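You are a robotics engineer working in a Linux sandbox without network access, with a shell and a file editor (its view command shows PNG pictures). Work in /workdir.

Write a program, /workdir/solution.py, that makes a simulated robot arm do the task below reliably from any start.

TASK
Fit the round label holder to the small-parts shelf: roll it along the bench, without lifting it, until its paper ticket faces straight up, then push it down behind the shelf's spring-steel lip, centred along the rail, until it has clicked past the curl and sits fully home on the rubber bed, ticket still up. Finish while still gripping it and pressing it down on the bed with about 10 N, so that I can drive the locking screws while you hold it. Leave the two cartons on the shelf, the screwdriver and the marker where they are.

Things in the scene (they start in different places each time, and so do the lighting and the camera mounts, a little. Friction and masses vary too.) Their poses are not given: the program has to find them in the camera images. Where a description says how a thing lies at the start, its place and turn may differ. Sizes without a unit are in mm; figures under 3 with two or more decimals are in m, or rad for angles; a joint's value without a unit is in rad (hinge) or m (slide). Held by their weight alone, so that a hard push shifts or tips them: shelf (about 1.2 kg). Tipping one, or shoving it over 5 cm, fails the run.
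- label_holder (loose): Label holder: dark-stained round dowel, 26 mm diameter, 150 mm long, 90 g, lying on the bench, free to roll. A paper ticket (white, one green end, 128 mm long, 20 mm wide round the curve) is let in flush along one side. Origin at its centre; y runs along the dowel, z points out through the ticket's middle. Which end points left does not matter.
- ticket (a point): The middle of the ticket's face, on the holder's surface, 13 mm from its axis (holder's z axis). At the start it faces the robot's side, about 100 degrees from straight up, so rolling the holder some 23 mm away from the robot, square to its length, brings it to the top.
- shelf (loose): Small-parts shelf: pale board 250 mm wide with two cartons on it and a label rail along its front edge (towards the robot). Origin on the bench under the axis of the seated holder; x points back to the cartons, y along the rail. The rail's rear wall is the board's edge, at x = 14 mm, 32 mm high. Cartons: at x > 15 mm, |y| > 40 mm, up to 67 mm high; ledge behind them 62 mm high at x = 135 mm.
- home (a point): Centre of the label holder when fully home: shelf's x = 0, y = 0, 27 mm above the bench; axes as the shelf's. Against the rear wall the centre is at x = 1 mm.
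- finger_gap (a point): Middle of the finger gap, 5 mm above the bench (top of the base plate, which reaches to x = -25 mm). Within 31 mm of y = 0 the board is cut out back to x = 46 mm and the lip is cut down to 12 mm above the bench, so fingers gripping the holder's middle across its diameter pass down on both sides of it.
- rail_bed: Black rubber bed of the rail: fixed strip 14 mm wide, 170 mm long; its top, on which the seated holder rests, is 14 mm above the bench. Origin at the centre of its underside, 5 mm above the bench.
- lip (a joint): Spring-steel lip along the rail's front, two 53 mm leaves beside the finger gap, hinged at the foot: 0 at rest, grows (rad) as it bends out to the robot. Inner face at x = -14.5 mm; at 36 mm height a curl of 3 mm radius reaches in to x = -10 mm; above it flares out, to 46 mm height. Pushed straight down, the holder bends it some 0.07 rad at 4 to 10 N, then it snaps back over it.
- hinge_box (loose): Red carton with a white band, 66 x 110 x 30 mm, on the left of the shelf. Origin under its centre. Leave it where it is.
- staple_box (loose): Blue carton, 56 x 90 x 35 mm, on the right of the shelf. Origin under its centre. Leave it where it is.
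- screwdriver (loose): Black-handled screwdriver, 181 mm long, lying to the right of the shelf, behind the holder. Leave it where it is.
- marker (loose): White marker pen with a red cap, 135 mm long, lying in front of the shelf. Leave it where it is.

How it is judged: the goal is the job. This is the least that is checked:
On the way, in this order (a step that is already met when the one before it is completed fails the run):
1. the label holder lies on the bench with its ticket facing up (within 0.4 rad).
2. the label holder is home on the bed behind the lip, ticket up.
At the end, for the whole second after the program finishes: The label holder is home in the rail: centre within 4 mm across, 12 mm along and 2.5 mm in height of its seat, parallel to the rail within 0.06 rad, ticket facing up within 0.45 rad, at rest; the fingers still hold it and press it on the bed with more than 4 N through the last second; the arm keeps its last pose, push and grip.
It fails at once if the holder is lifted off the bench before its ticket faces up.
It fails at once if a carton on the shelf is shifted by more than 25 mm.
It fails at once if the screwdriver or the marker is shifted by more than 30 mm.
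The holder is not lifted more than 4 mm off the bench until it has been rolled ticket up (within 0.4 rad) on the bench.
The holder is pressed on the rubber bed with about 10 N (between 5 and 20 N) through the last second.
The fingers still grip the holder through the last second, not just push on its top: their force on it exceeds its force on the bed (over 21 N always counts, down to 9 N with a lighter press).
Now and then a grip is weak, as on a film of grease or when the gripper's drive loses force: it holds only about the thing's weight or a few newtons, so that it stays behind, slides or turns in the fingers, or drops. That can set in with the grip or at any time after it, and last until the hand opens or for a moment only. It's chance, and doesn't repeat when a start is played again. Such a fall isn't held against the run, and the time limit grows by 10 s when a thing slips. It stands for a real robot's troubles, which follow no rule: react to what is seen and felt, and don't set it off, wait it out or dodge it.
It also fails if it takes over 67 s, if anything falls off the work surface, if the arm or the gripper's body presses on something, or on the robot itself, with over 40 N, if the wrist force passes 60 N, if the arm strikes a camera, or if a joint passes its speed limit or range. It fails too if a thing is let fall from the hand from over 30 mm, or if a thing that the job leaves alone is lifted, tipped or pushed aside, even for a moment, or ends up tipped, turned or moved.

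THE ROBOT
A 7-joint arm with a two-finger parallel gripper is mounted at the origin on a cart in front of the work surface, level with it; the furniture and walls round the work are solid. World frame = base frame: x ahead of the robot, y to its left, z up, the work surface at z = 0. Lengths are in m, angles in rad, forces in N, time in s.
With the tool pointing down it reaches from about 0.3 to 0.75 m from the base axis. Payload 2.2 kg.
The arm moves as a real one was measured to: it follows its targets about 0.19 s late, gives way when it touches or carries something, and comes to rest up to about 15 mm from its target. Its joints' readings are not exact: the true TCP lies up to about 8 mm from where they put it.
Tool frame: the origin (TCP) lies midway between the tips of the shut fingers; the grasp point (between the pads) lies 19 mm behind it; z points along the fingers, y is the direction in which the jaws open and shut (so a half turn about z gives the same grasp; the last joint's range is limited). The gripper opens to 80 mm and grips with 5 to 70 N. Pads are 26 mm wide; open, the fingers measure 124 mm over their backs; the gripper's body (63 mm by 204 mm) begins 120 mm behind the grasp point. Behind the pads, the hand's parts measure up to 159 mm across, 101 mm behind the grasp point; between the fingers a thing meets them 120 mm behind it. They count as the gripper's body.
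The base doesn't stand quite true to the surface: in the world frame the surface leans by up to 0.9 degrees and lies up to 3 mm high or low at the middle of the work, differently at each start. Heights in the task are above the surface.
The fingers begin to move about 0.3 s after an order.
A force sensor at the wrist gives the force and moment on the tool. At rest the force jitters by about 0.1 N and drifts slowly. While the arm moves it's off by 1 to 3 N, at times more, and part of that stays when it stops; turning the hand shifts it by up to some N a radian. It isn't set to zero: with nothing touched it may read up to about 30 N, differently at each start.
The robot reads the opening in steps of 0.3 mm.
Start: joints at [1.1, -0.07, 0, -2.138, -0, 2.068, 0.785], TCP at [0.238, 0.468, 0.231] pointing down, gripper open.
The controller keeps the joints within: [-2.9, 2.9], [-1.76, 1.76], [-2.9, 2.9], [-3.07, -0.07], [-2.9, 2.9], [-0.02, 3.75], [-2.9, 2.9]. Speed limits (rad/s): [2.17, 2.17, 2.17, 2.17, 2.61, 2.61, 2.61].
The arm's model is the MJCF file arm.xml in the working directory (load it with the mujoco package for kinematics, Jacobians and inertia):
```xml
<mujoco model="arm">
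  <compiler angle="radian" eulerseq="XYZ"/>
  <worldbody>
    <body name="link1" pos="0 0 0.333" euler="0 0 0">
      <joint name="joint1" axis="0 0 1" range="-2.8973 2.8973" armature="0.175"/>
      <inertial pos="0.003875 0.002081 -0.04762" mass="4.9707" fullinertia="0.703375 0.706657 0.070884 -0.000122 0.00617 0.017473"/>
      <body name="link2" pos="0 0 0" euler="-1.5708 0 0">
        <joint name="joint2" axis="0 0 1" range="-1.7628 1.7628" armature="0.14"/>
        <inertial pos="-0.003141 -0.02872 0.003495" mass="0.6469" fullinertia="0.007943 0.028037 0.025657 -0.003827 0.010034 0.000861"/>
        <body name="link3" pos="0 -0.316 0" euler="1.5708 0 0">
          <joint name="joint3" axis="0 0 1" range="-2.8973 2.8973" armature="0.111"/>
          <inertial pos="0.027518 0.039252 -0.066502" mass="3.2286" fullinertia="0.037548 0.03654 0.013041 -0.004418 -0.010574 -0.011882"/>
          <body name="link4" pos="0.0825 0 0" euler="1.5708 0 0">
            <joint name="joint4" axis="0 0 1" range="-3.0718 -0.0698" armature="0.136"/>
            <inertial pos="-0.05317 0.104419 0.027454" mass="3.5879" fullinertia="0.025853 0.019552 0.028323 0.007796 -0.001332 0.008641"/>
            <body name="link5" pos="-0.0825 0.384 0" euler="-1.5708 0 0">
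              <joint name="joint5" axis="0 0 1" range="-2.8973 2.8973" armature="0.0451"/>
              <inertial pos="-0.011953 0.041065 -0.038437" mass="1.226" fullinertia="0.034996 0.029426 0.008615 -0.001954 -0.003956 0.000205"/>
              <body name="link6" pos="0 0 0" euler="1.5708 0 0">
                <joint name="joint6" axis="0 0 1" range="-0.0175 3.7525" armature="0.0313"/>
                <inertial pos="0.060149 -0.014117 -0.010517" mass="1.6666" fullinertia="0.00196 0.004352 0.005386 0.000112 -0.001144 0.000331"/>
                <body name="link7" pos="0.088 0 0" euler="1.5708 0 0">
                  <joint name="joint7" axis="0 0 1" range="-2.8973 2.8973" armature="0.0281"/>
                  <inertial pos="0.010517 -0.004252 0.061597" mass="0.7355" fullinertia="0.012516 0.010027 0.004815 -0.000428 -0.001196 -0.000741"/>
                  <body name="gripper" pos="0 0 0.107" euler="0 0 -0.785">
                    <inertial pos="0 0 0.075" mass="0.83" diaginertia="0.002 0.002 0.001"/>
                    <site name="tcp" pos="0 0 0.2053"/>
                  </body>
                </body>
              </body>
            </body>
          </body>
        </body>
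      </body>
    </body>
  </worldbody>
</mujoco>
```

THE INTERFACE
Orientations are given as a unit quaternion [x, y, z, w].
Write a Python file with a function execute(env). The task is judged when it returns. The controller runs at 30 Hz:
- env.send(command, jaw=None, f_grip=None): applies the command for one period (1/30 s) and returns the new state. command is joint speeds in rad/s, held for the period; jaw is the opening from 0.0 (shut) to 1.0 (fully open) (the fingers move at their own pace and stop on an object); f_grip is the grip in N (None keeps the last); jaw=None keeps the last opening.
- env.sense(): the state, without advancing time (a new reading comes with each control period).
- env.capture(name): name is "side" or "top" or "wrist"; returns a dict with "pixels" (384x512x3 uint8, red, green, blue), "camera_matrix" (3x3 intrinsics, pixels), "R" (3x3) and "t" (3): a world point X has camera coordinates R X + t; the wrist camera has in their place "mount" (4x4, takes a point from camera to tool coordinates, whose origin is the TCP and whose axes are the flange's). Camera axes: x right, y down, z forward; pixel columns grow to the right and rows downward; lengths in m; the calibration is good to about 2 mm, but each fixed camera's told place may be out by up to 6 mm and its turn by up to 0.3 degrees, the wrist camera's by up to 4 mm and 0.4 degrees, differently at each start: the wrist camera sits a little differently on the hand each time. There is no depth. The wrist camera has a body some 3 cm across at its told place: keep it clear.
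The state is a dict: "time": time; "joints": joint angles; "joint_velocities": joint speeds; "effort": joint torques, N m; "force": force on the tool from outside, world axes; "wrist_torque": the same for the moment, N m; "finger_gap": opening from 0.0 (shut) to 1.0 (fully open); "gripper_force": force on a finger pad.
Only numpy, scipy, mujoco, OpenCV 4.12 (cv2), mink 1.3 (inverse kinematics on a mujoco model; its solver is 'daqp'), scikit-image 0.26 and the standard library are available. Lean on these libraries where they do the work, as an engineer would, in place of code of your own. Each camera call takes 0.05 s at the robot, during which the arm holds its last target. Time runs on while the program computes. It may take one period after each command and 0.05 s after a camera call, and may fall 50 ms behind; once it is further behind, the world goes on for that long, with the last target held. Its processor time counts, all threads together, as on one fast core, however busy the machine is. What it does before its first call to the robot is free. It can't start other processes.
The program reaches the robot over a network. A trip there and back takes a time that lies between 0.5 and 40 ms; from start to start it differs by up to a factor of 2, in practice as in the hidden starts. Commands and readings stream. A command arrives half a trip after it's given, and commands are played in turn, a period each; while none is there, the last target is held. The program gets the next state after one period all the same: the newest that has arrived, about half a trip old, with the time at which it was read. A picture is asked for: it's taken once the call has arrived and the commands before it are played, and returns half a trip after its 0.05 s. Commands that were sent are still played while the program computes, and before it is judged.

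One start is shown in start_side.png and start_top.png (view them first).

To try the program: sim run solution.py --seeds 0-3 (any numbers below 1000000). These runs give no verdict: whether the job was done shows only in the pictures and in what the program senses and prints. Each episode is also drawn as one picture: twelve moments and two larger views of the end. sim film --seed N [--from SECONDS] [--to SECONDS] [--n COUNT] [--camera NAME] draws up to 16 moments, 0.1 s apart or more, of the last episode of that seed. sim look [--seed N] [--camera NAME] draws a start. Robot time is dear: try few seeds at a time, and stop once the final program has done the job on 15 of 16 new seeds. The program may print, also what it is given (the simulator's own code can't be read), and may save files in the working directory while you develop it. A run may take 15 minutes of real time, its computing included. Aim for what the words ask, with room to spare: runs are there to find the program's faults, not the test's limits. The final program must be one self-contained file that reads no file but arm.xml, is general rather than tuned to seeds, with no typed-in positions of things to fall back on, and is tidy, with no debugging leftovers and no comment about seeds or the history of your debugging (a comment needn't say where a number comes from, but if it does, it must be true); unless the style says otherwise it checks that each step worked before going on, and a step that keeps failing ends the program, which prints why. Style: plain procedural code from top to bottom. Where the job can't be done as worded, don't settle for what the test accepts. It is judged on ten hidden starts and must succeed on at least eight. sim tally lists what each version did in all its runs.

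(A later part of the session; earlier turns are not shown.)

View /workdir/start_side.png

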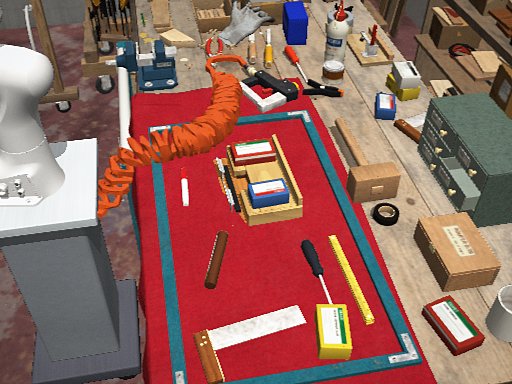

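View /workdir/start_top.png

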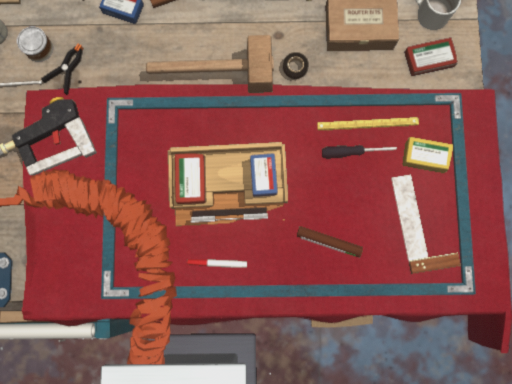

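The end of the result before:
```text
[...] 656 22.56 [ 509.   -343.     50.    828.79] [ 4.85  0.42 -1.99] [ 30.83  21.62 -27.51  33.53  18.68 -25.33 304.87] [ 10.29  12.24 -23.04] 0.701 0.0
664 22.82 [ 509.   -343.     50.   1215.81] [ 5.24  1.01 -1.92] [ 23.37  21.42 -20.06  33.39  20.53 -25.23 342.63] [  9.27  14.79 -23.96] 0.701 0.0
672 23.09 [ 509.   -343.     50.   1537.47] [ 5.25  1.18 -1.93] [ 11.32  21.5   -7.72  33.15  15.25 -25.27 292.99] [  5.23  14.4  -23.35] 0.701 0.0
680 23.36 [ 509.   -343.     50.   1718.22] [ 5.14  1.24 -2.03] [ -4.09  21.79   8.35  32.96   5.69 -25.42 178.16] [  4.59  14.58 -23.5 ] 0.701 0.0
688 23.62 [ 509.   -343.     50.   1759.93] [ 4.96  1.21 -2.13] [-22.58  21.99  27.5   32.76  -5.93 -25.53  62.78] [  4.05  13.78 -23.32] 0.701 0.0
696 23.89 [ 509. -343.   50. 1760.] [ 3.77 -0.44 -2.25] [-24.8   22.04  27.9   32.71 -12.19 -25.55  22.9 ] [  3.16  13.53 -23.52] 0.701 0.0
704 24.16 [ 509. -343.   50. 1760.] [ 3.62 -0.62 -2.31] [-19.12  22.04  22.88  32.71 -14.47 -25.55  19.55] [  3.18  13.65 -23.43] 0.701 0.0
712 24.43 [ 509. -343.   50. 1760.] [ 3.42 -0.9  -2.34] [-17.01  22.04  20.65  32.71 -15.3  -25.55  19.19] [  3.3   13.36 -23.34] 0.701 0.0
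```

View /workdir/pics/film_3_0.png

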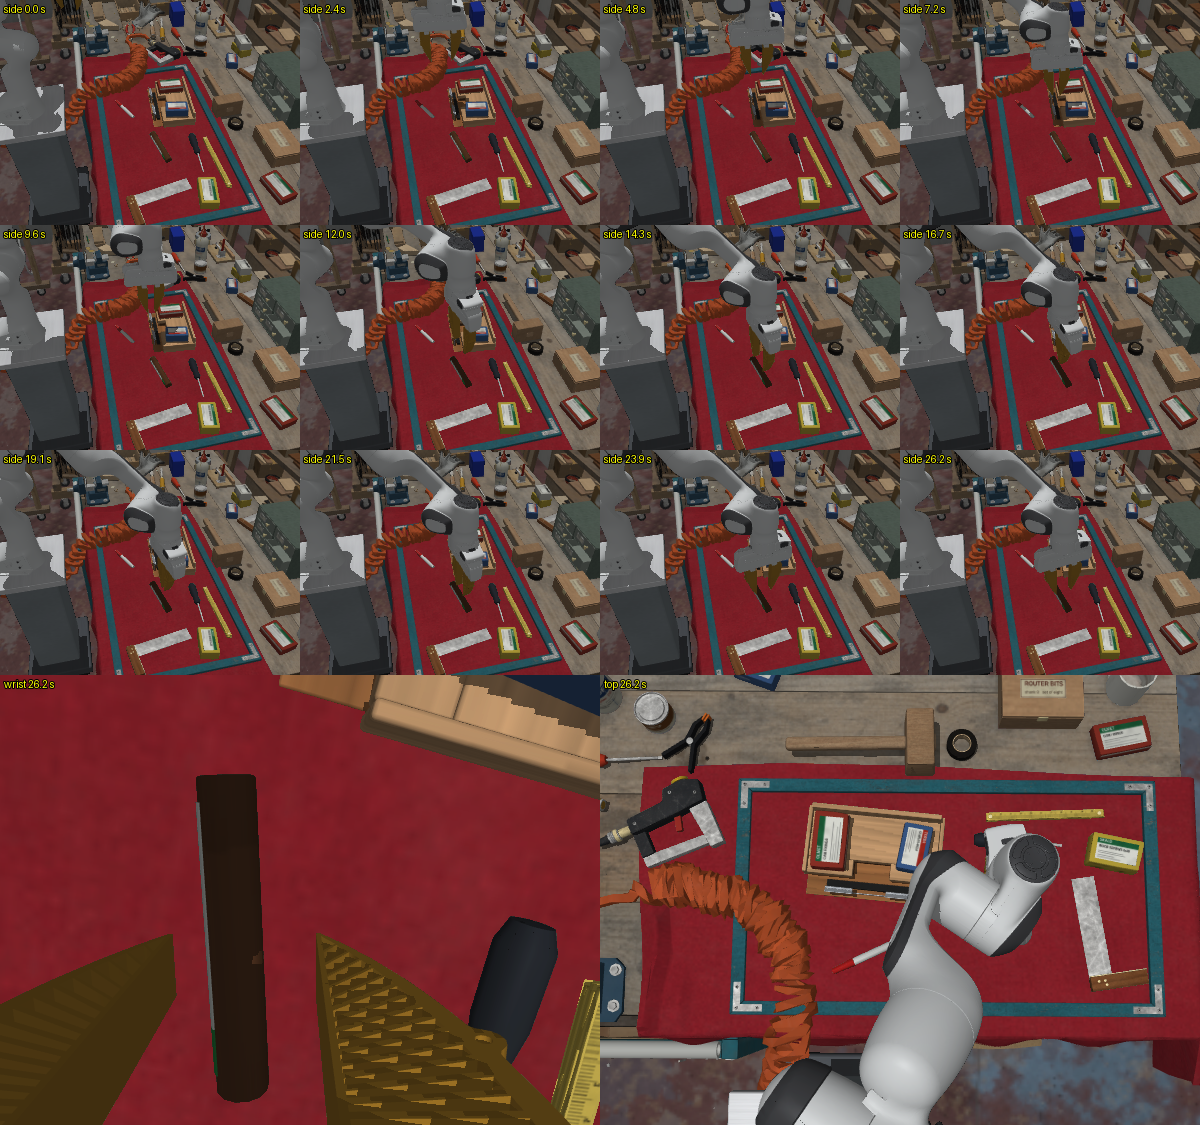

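```bash
cd /workdir; cat > model.py <<'E'
import numpy as np,mujoco,pickle
class Arm:
    def __init__(s,th,q0):
        s.m=m=mujoco.MjModel.from_xml_path('arm.xml');m.opt.gravity[:]=0;m.opt.timestep=1/300;m.opt.integrator=3
        s.d=mujoco.MjData(m);s.d.qpos[:]=q0
        s.Kq=np.array([40,30,50,25,35,25,10.])*th[0];m.dof_damping[:]=np.array([4,6,5,5,3,2,1.])*th[1]
        s.Kx=np.r_[[750*th[2]]*3,[15*th[3]]*3];s.Dx=np.array([37,37,37,2,2,2.])*th[4]
        m.dof_frictionloss[:]=np.abs(th[5:12]);m.dof_solimp[:,:2]=.999;m.dof_solref[:,0]=.007;s.b=th[12:19];s.J=np.zeros((6,7));mujoco.mj_forward(m,s.d);s.ext=None;s.F=np.zeros(3)
    def run(s,qt,n=10):
        for i in range(n):
            d=s.d;J=s.J;mujoco.mj_jacSite(s.m,d,J[:3],J[3:],0);e=qt-d.qpos
            d.qfrc_applied[:]=s.Kq*e+J.T@(s.Kx*(J@e)-s.Dx*(J@d.qvel))+s.b
            if s.ext: s.F=s.ext(d.site_xpos[0],J[:3]@d.qvel);d.qfrc_applied[:]+=J[:3].T@s.F
            mujoco.mj_step(s.m,d)
        return s.d.qpos.copy()
if __name__=='__main__':
    from scipy.optimize import least_squares
    np.set_printoptions(precision=3,suppress=True,linewidth=200)
    log=pickle.load(open('data/p1.pkl','rb'))[0]
    def res(th,k):
        a=Arm(th,log[0][2]['joints']);r=[];t=0;pq=log[0][1]
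        for x,q,s in log:
            if s['time']-t>.05:a.run(pq,int((s['time']-t)*300)-10)
            t=s['time'];r.append(a.run(q,k)-s['joints']);a.run(q,10-k);pq=q
        return np.ravel(r)
    for k in (0,5):
        o=least_squares(res,np.r_[1,1,.7,1,1,[.6]*7,[0.05]*7],args=(k,),diff_step=2e-2,max_nfev=20);print(k,o.x,o.fun.reshape(-1,7).std(0)*1000)
        np.save(f'data/th{k}.npy',o.x)
E
time python model.py
```

```bash
cd /workdir; for s in $(seq 1 24); do f=$(sim look --seed $s --camera top | awk '{print $2}'); cp $f data/top_$s.png; done; python -c "
import cv2,numpy as np
im=[cv2.imread(f'data/top_{s}.png') for s in range(1,25)];print(im[0].shape)
im=[i[70:330,90:490] for i in im]
cv2.imwrite('v.png',np.vstack([np.hstack(im[i:i+4]) for i in range(0,24,4)]))"
```

View /workdir/v.png

```text
0 [ 0.384  0.667  0.298  0.698  1.285  0.384  0.383  0.162  0.14   0.453  0.44   0.2   -0.376 -0.007 -0.319  0.198 -0.268  0.047 -0.034] [3.669 5.351 5.089 5.473 3.547 3.838 7.636]
5 [ 0.325  0.605  0.269  0.634  1.248  0.334  0.319  0.134  0.119  0.413  0.383  0.181 -0.342 -0.025 -0.295  0.182 -0.246  0.043 -0.031] [3.836 5.974 5.382 6.089 4.026 4.197 9.164]

real	0m59.586s
user	1m3.960s
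sys	0m0.176s
```

```text
(384, 512, 3)
```

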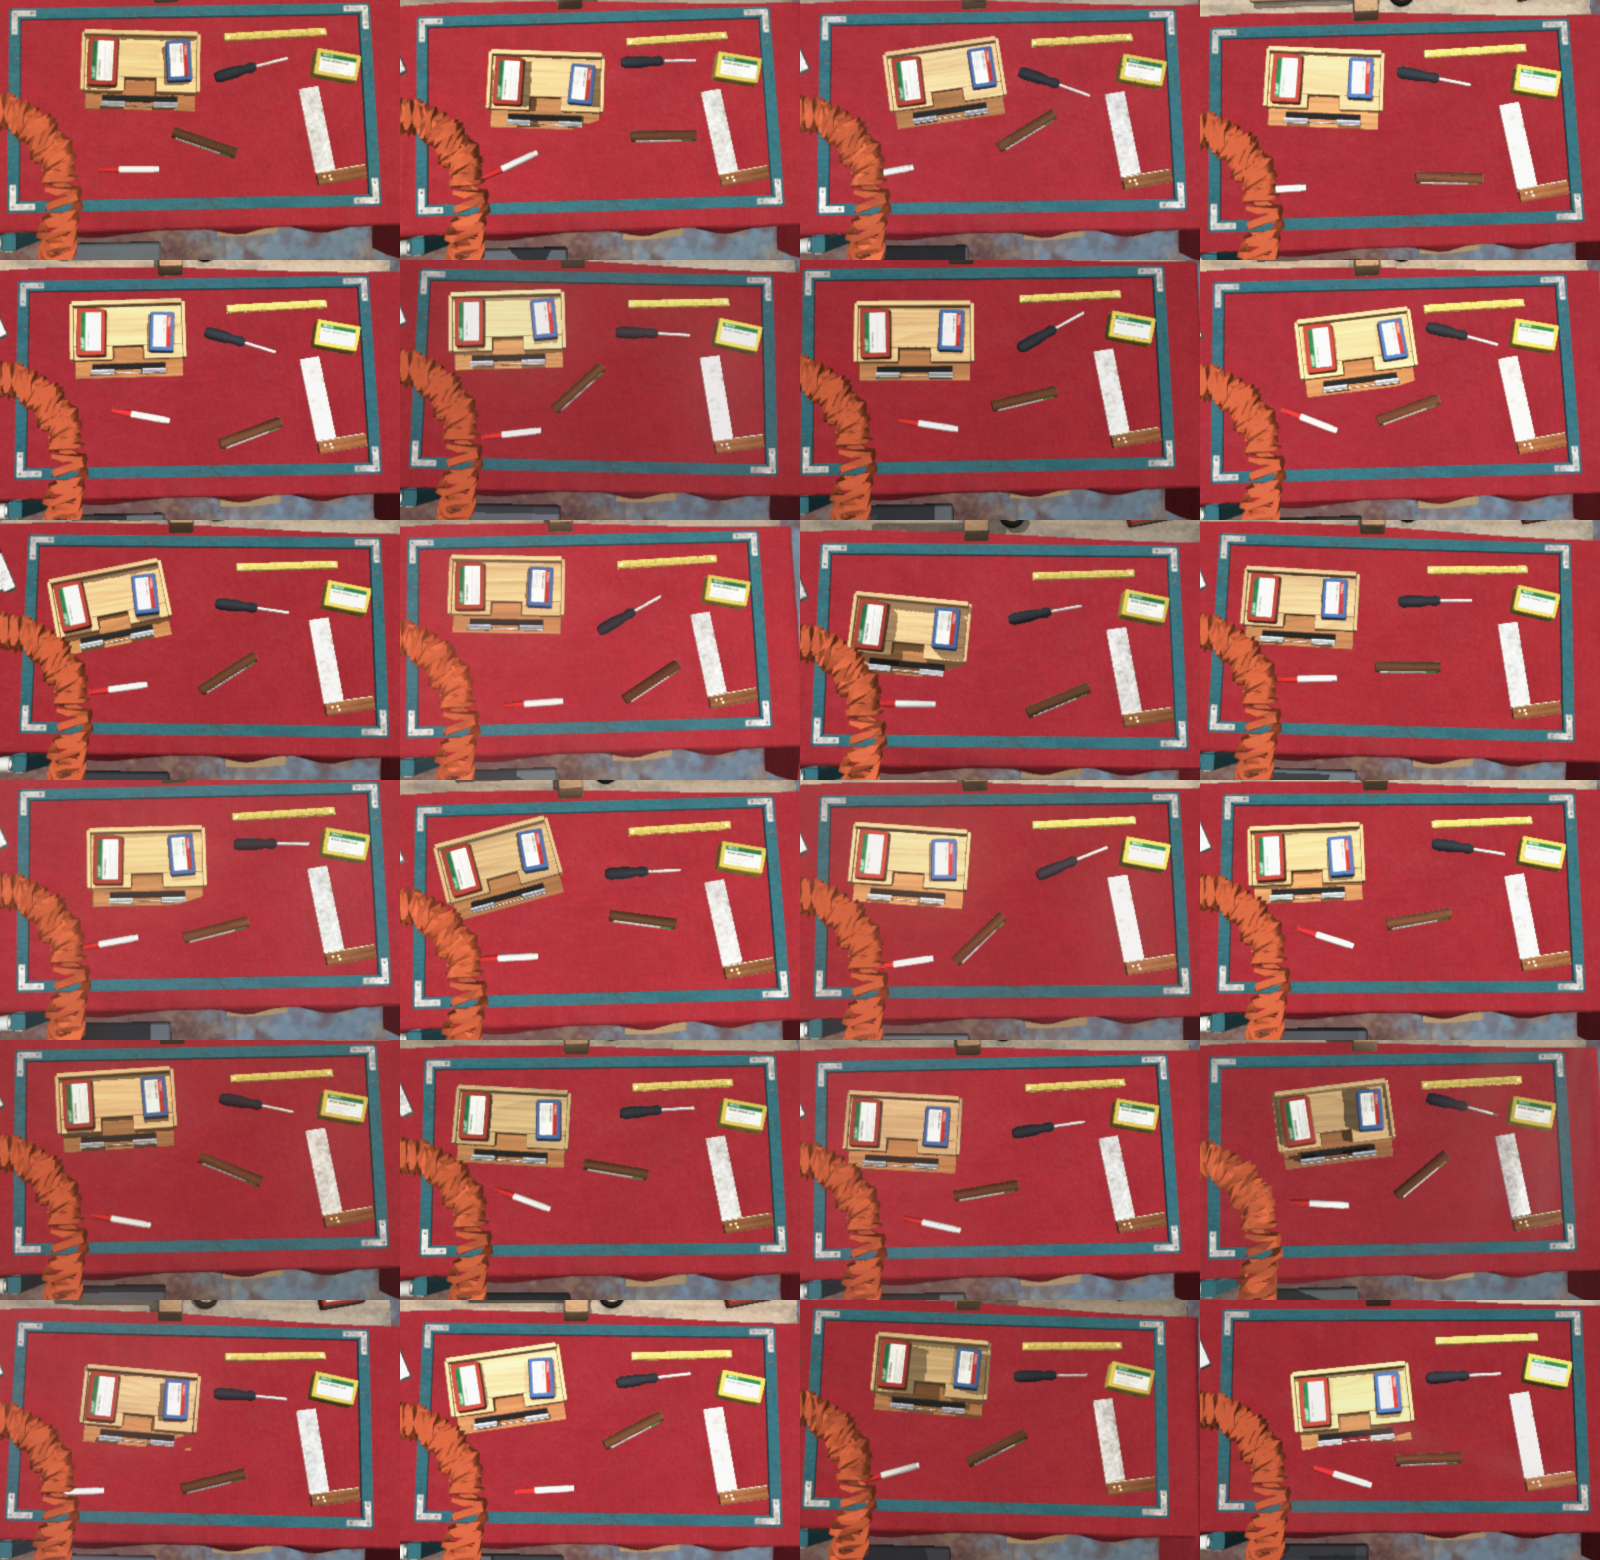

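```bash
cd /workdir; cat > part_head.py <<'E'
"""Roll the label holder ticket-up, click it into the shelf's rail and hold it pressed on the bed.

A thing's pose is an array [x, y, z, yaw, tilt, roll]. Its own y runs along the holder or the rail,
yaw is the heading of its x (away from the robot), tilt raises its +y end, and roll turns the
ticket from straight up towards +x. A hand pose is [x, y, z, yaw] of the TCP, fingers down.
"""
from types import SimpleNamespace

import cv2
import mujoco
import numpy as np
from scipy.optimize import least_squares
from scipy.spatial.transform import Rotation

X, Y, Z, YAW, TILT, ROLL = range(6)
UP = np.array([0.0, 0.0, 1.0])

RADIUS = 0.013
HALF_LENGTH = 0.075
TICKET_HALF_LENGTH = 0.064
TICKET_HALF_ANGLE = 0.010 / RADIUS
HOME_HEIGHT = 0.027
FULL_OPENING = 0.080
PAD_HALF_WIDTH = 0.013
BED_CORNERS = np.array([[x, y, z] for x in (-0.007, 0.007) for y in (-0.085, 0.085) for z in (0.005, 0.014)])

# Plan-view patterns: (colour, weight, x from, x to, y from, y to), in mm in the thing's frame.
HOLDER_PATTERN = [("dowel", 0.6, -10, 10, -72, 72),
                  ("cloth", 0.12, -28, -16, -75, 75), ("cloth", 0.12, 16, 28, -75, 75),
                  ("cloth", 0.08, -13, 13, -92, -78), ("cloth", 0.08, -13, 13, 78, 92)]
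SHELF_PATTERN = [("black", 0.5, -6, 6, -84, 84), ("wood", 0.2, 10, 110, -28, 28),
                 ("wood", 0.1, 9, 21, -115, 115),
                 ("cloth", 0.1, 0, 110, -150, -132), ("cloth", 0.1, 0, 110, 132, 150)]

PERIOD = 1 / 30
MODEL = mujoco.MjModel.from_xml_path("arm.xml")
DATA = mujoco.MjData(MODEL)
cv2.setNumThreads(1)


# ---------------------------------------------------------------- geometry

def kinematics(joints):
    """Position, rotation and Jacobian of the TCP."""
    DATA.qpos[:] = joints
    mujoco.mj_kinematics(MODEL, DATA)
    mujoco.mj_comPos(MODEL, DATA)
    jacobian = np.zeros((6, 7))
    mujoco.mj_jacSite(MODEL, DATA, jacobian[:3], jacobian[3:], 0)
    return DATA.site_xpos[0].copy(), DATA.site_xmat[0].reshape(3, 3).copy(), jacobian


def to_world(pose, points):
    turn = Rotation.from_euler("ZXY", pose[YAW:]).as_matrix()
    return np.asarray(points) @ turn.T + pose[:3]


def level_axes(yaw):
    """Rows: the level directions across and along a thing with this yaw, and up."""
    return np.array([[np.cos(yaw), np.sin(yaw), 0], [-np.sin(yaw), np.cos(yaw), 0], UP])


def on_dowel(angle, along):
    """Points of the holder's surface in its own frame; angle 0 is the middle of the ticket."""
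    return np.stack(np.broadcast_arrays(RADIUS * np.sin(angle), along, RADIUS * np.cos(angle)), axis=-1)


def wrap(angle):
    return (angle + np.pi) % (2 * np.pi) - np.pi


# ---------------------------------------------------------------- vision

def make_view(shot, joints, mount_shift):
    """A picture with its camera's place (eye) and the matrix that takes rays to pixels."""
    if "mount" in shot:
        tcp, turn, _ = kinematics(joints)
        eye = tcp + turn @ (shot["mount"][:3, 3] + mount_shift)
        to_camera = (turn @ shot["mount"][:3, :3]).T
    else:
        eye, to_camera = -shot["R"].T @ shot["t"], shot["R"]
    return SimpleNamespace(rgb=shot["pixels"].astype(np.float32) / 255, eye=eye,
                           matrix=shot["camera_matrix"] @ to_camera)


def project(view, points):
    rays = (points - view.eye) @ view.matrix.T
    return rays[..., :2] / rays[..., 2:]


def sample(view, pixels):
    return cv2.remap(view.rgb, pixels.astype(np.float32), None, cv2.INTER_LINEAR)


def colours(rgb):
    """Masks of the scene's materials."""
    hue, sat, val = cv2.split(cv2.cvtColor(rgb, cv2.COLOR_RGB2HSV))
    cloth = ((hue > 325) | (hue < 4)) & (sat > 0.3)
    finger = (hue > 35) & (hue < 60) & (sat > 0.66)
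    wood = (hue > 12) & (hue < 70) & (sat > 0.2) & (sat < 0.72) & ~finger
    brown = (hue > 6) & (hue < 36) & (sat > 0.27) & (sat < 0.72) & (val < 0.56) & ~finger
    paper = ((sat < 0.2) & (val > 0.25)) | ((hue > 90) & (hue < 170) & (sat > 0.3))
    black = (sat < 0.33) & (val > 0.01) & (val < 0.33)
    return {"cloth": cloth, "finger": finger, "wood": wood, "brown": brown, "paper": paper, "black": black,
            "dowel": brown | paper, "beside bed": wood | cloth,
            "beside finger": (val > 0.01) & ((hue < 28) | (hue > 70) | (sat < 0.45))}


def match_pattern(view, pattern, centre, reach, yaws, cell):
    """Best place for a pattern in the level plane through centre: its pose and a score up to 1."""
    names = sorted({box[0] for box in pattern})
    masks = colours(view.rgb)
    layers = np.dstack([masks[name] for name in names]).astype(np.float32)
    boxes = np.round(np.array([box[2:] for box in pattern]) / 1000 / cell).astype(int)
    half_x, half_y = np.abs(boxes[:, :2]).max(), np.abs(boxes[:, 2:]).max()
    template = np.zeros((2 * half_y + 1, 2 * half_x + 1, len(names)), np.float32)
    for (name, weight, *_), (x0, x1, y0, y1) in zip(pattern, boxes + [half_x, half_x + 1, half_y, half_y + 1]):
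        template[y0:y1, x0:x1, names.index(name)] += weight / ((x1 - x0) * (y1 - y0))
    steps = int(reach / cell)
    half = np.array([half_x, half_y]) + steps
    best_pose, best_score = None, -1.0
    for yaw in yaws:
        grid = level_axes(yaw)[:2] * cell
        homography = view.matrix @ np.column_stack([*grid, centre - half @ grid - view.eye])
        plan = cv2.warpPerspective(layers, homography, tuple(2 * half + 1),
                                   flags=cv2.INTER_LINEAR | cv2.WARP_INVERSE_MAP)
        _, score, _, place = cv2.minMaxLoc(cv2.matchTemplate(plan, template, cv2.TM_CCORR))
        if score > best_score:
            best_pose, best_score = np.r_[centre + (np.array(place) - steps) @ grid, yaw, 0, 0], score
    return best_pose, best_score


def outline(view, points):
    """Starts and ends of the sides of a convex body's outline, clockwise in the picture."""
    pixels = project(view, points)
    corners = pixels[cv2.convexHull(pixels.astype(np.float32), returnPoints=False)[:, 0]]
    return corners, np.roll(corners, -1, axis=0)


def outward_normals(starts, ends):
    sides = ends - starts
    return sides[:, ::-1] * [1, -1] / (np.linalg.norm(sides, axis=1, keepdims=True) + 1e-9)


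def outline_distances(pixels, starts, ends):
    """Signed distances of pixels from a convex outline."""
    normals = outward_normals(starts, ends)
    return (pixels @ normals.T - (starts * normals).sum(axis=1)).max(axis=1)


def find_edges(view, pixels, normals, inner, outer, reach):
    """Search along the normals for a step from colour inner to colour outer.

    Returns the steps' sub-pixel places and a mask of the searches that found one.
    """
    offsets = np.arange(-reach - 2, reach + 3)
    profiles = sample(view, pixels[:, None] + offsets[:, None] * normals[:, None])
    masks = colours(profiles)
    slope = np.linalg.norm(profiles[:, 3:-1] - profiles[:, 1:-3], axis=2)
    slope *= masks[inner][:, :-4] & masks[outer][:, 4:]
    first, found = slope.argmax(axis=1), slope.max(axis=1) > 0.03
    window = profiles[np.arange(len(pixels))[:, None], first[:, None] + np.arange(5)]
    contrast = window[:, :1] - window[:, 4:]
    inner_share = ((window - window[:, 4:]) * contrast).sum(axis=2) / ((contrast ** 2).sum(axis=2) + 1e-9)
    shift = offsets[first] + inner_share.clip(0, 1).sum(axis=1) - 0.5
    return (pixels + shift[:, None] * normals)[found], found


def outline_term(view, pose, body, inner, outer, reach):
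    """Find a convex body's outline near pose; returns its pixel errors as a function of pose."""
    starts, ends = outline(view, to_world(pose, body))
    run = np.r_[0, np.cumsum(np.linalg.norm(ends - starts, axis=1))]
    part, side = np.modf(np.interp(np.arange(0, run[-1], 3.0), run, np.arange(len(run))))
    side = side.astype(int)
    pixels = starts[side] + part[:, None] * (ends - starts)[side]
    edges, _ = find_edges(view, pixels, outward_normals(starts, ends)[side], inner, outer, reach)
    return lambda p: outline_distances(edges, *outline(view, to_world(p, body)))


def border_term(view, pose, points, beyond, inner, outer, reach):
    """As outline_term, for a border fixed to the thing; beyond are points just outside it."""
    pixels = project(view, to_world(pose, points))
    normals = project(view, to_world(pose, beyond)) - pixels
    normals /= np.linalg.norm(normals, axis=1, keepdims=True)
    edges, found = find_edges(view, pixels, normals, inner, outer, reach)
    return lambda p: ((edges - project(view, to_world(p, points[found]))) * normals[found]).sum(axis=1)


def fit_pose(terms, start, prior, spread):
    """Robust fit held loosely to a prior; also returns how many edge points of each term agree."""
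    def errors(step):
        return np.concatenate([term(prior + step * spread) for term in terms] + [step])

    spread = np.asarray(spread)
    step = least_squares(errors, (start - prior) / spread, loss="soft_l1", f_scale=0.7,
                         max_nfev=12, ftol=1e-3).x
    pose = prior + step * spread
    return pose, [int((np.abs(term(pose)) < 1.2).sum()) for term in terms]


def facing(view, pose, points):
    """Cosine between the holder's surface normal and the line of sight."""
    world = to_world(pose, points)
    normals = (world - to_world(pose, points * [0, 1, 0])) / RADIUS
    sight = view.eye - world
    return (normals * sight).sum(axis=-1) / np.linalg.norm(sight, axis=-1)


def rough_roll(view, pose):
    """The roll that best explains the paper seen on the holder, or None if none is seen."""
    level = np.r_[pose[:ROLL], 0]
    angles = np.linspace(-np.pi, np.pi, 120, endpoint=False)
    points = on_dowel(angles[:, None], np.linspace(-0.058, 0.058, 40))
    masks = colours(sample(view, project(view, to_world(level, points))))
    visible = facing(view, level, points) > 0.2
    paper, brown = (masks["paper"] & visible).sum(axis=1), (masks["brown"] & visible).sum(axis=1)
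    scores = (np.abs(wrap(angles[:, None] - angles)) < TICKET_HALF_ANGLE) @ (paper - brown)
    return angles[scores.argmax()] if scores.max() > 20 else None


def ticket_term(view, pose, reach):
    arc, run = np.linspace(-0.8, 0.8, 12), np.linspace(-0.96, 0.96, 50)
    border = np.array([(side, s) for side in (-1, 1) for s in run] + [(a, end) for end in (-1, 1) for a in arc])
    size = [TICKET_HALF_ANGLE, TICKET_HALF_LENGTH]
    points = on_dowel(*(border * size).T)
    beyond = on_dowel(*((border + 0.01 * np.trunc(border)) * size).T)
    cosines = facing(view, pose, points)
    visible = cosines >= min(0.3, cosines.max())
    return border_term(view, pose, points[visible], beyond[visible], "paper", "brown", reach)


def fit_holder(view, guess, spread, reaches=(12, 5, 3)):
    """Fit the holder to its outline on the cloth and to its ticket's border.

    Returns the pose and the numbers of outline and ticket points that agree with it.
    """
    rims = on_dowel(np.linspace(0, 2 * np.pi, 48, endpoint=False), [[-HALF_LENGTH], [HALF_LENGTH]]).reshape(-1, 3)
    pose, prior = guess.copy(), guess.copy()
    for reach in reaches:
        terms = [outline_term(view, pose, rims, "dowel", "cloth", reach)]
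        roll = rough_roll(view, pose)
        if roll is not None:
            pose[ROLL] = prior[ROLL] = roll
            terms.append(ticket_term(view, pose, reach))
        pose, counts = fit_pose(terms, pose, prior, [*spread, 1e-6 if roll is None else 0.5])
    return pose, counts[0], sum(counts[1:])


def fit_shelf(view, guess, spread, reaches=(9, 4, 3)):
    """Fit the shelf to the outline of its rubber bed; also returns how many points agree."""
    pose = guess
    for reach in reaches:
        term = outline_term(view, pose, BED_CORNERS, "black", "beside bed", reach)
        pose, counts = fit_pose([term], pose, guess, [*spread, 1e-6, 1e-6])
    return pose, counts[0]


def fit_mount_shift(shot, joints):
    """Error of the wrist camera's told place, from where it sees the edges of the open pads."""
    view = make_view(shot, joints, np.zeros(3))
    tcp, turn, _ = kinematics(joints)
    sides = (-FULL_OPENING / 2, FULL_OPENING / 2)
    tips = np.array([[x, y, 0] for y in sides for x in np.linspace(-0.009, 0.009, 20)])
    flanks = np.array([[-PAD_HALF_WIDTH, y, z] for y in sides for z in np.linspace(-0.035, -0.004, 20)])
    points = np.vstack([tips, flanks]) @ turn.T
    beyond = np.vstack([tips * [1, 0.99, 1], flanks * [1, 0.99, 1]]) @ turn.T
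    pose = prior = np.r_[tcp, 0, 0, 0]
    for reach in (16, 6, 3):
        term = border_term(view, pose, points, beyond, "finger", "beside finger", reach)
        pose, counts = fit_pose([term], pose, prior, [0.004] * 3 + [1e-6] * 3)
    return turn.T @ (tcp - pose[:3]), counts[0]
E
cat > t1.py <<'E'
from part_head import *
import pickle,time,glob
np.set_printoptions(precision=2,suppress=True,linewidth=200)
log,pics,side,top=pickle.load(open('data/p1.pkl','rb'))
ims=[]
L=[(d['wrist'],d['s']['joints']) for d in [pickle.load(open(f,'rb')) for f in sorted(glob.glob('data/p0*'))]]+[(pics[i],pics[i]['s']['joints']) for i in(3,4)]
for c,q in L:
    v=make_view(c,q,np.zeros(3));tcp,R,_=kinematics(q)
    im=cv2.resize(c['pixels'],None,fx=3,fy=3,interpolation=cv2.INTER_CUBIC)
    for y in(-.04,.04):
        P=project(v,np.array([[.013,y,-.08],[.013,y,0],[-.013,y,0],[-.013,y,-.08]])@R.T+tcp)
        cv2.polylines(im,[np.round(P*3+1).astype(np.int32)],False,(0,255,0))
    ims.append(im[580:,100:1100])
cv2.imwrite('v.png',np.vstack([np.hstack(ims[:2]),np.hstack(ims[2:])])[...,::-1])
d=pickle.load(open('data/p0_170663.pkl','rb'));ims=[]
for s in range(1,25):
    c=dict(d['top'],pixels=cv2.imread(f'data/top_{s}.png')[...,::-1].copy());v=make_view(c,None,None);t=time.time()
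    h,a=match_pattern(v,HOLDER_PATTERN,np.array([.5,-.15,.013]),.4,np.arange(-1.5,1.6,.1),.004)
    sh,b=match_pattern(v,SHELF_PATTERN,np.array([.5,-.15,.014]),.35,np.arange(-.7,.71,.05),.003)
    print(s,h,round(a,2),sh,round(b,2),round(time.time()-t,2));im=c['pixels']
    for p,l in((h,.075),(sh,.085)):cv2.polylines(im,[np.round(project(v,to_world(p,[[0,-l,0],[0,l,0]]))).astype(np.int32)],False,(0,255,0))
    ims.append(im[70:330,90:490])
cv2.imwrite('v2.png',np.vstack([np.hstack(ims[i:i+4]) for i in range(0,24,4)])[...,::-1])
E
python t1.py
```

View /workdir/v.png

View /workdir/v2.png

```text
1 [ 0.44 -0.27  0.01 -0.4   0.    0.  ] 0.98 [ 0.54 -0.13  0.01 -0.05  0.    0.  ] 0.8 0.65
2 [ 0.45 -0.41  0.01  0.    0.    0.  ] 0.99 [ 0.5  -0.14  0.01 -0.05  0.    0.  ] 0.81 0.56
3 [ 0.47 -0.32  0.01  0.5   0.    0.  ] 0.98 [ 0.52 -0.15  0.01  0.15  0.    0.  ] 0.82 0.7
4 [ 0.36 -0.37  0.01  0.    0.    0.  ] 0.92 [ 0.5  -0.09  0.01 -0.05  0.    0.  ] 0.77 0.57
5 [ 0.37 -0.37  0.01  0.3   0.    0.  ] 0.97 [ 0.52 -0.11  0.01  0.05  0.    0.  ] 0.78 0.63
6 [ 0.47 -0.21  0.01  0.7   0.    0.  ] 0.98 [ 0.55 -0.06  0.01  0.05  0.    0.  ] 0.75 0.74
7 [ 0.45 -0.32  0.01  0.2   0.    0.  ] 0.99 [ 0.52 -0.07  0.01  0.    0.    0.  ] 0.81 0.6
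8 [ 0.42 -0.28  0.01  0.3   0.    0.  ] 0.96 [ 0.49 -0.17  0.01  0.1   0.    0.  ] 0.77 0.58
9 [ 0.41 -0.32  0.01  0.5   0.    0.  ] 0.97 [ 0.51 -0.08  0.01  0.15  0.    0.  ] 0.77 0.67
10 [ 0.39 -0.38  0.01  0.6   0.    0.  ] 0.98 [ 0.54 -0.05  0.01 -0.05  0.    0.  ] 0.73 0.72
11 [ 0.35 -0.39  0.01  0.4   0.    0.  ] 0.99 [ 0.44 -0.06  0.01 -0.1   0.    0.  ] 0.8 0.7
12 [ 0.43 -0.28  0.01  0.    0.    0.  ] 0.98 [ 0.51 -0.03  0.01 -0.1   0.    0.  ] 0.79 0.62
13 [ 0.42 -0.3   0.01  0.2   0.    0.  ] 0.98 [ 0.51 -0.14  0.01  0.    0.    0.  ] 0.75 0.64
14 [ 0.44 -0.36  0.01 -0.1   0.    0.  ] 0.97 [ 0.5  -0.06  0.01  0.25  0.    0.  ] 0.78 0.65
15 [ 0.4  -0.22  0.01  0.8   0.    0.  ] 0.97 [ 0.51 -0.05  0.01 -0.1   0.    0.  ] 0.7 0.72
16 [ 0.45 -0.3   0.01  0.2   0.    0.  ] 0.9 [ 0.51 -0.06  0.01  0.    0.    0.  ] 0.77 0.66
17 [ 0.47 -0.33  0.01 -0.4   0.    0.  ] 0.97 [ 0.54 -0.08  0.01  0.05  0.    0.  ] 0.75 0.75
18 [ 0.47 -0.3   0.01 -0.2   0.    0.  ] 0.98 [ 0.51 -0.06  0.01 -0.1   0.    0.  ] 0.81 0.67
19 [ 0.42 -0.23  0.01  0.2   0.    0.  ] 0.96 [ 0.5  -0.04  0.01 -0.1   0.    0.  ] 0.78 0.76
20 [ 0.45 -0.31  0.01  0.7   0.    0.  ] 0.97 [ 0.51 -0.12  0.01  0.1   0.    0.  ] 0.86 0.74
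21 [ 0.35 -0.29  0.01  0.2   0.    0.  ] 0.97 [ 0.46 -0.12  0.01 -0.1   0.    0.  ] 0.77 0.74
22 [ 0.47 -0.34  0.01  0.5   0.    0.  ] 0.97 [ 0.5  -0.06  0.01  0.1   0.    0.  ] 0.77 0.71
23 [ 0.43 -0.25  0.01  0.4   0.    0.  ] 0.97 [ 0.53 -0.1   0.01 -0.1   0.    0.  ] 0.83 0.73
24 [ 0.4  -0.33  0.01  0.    0.    0.  ] 0.99 [ 0.46 -0.17  0.01  0.1   0.    0.  ] 0.76 0.72
```

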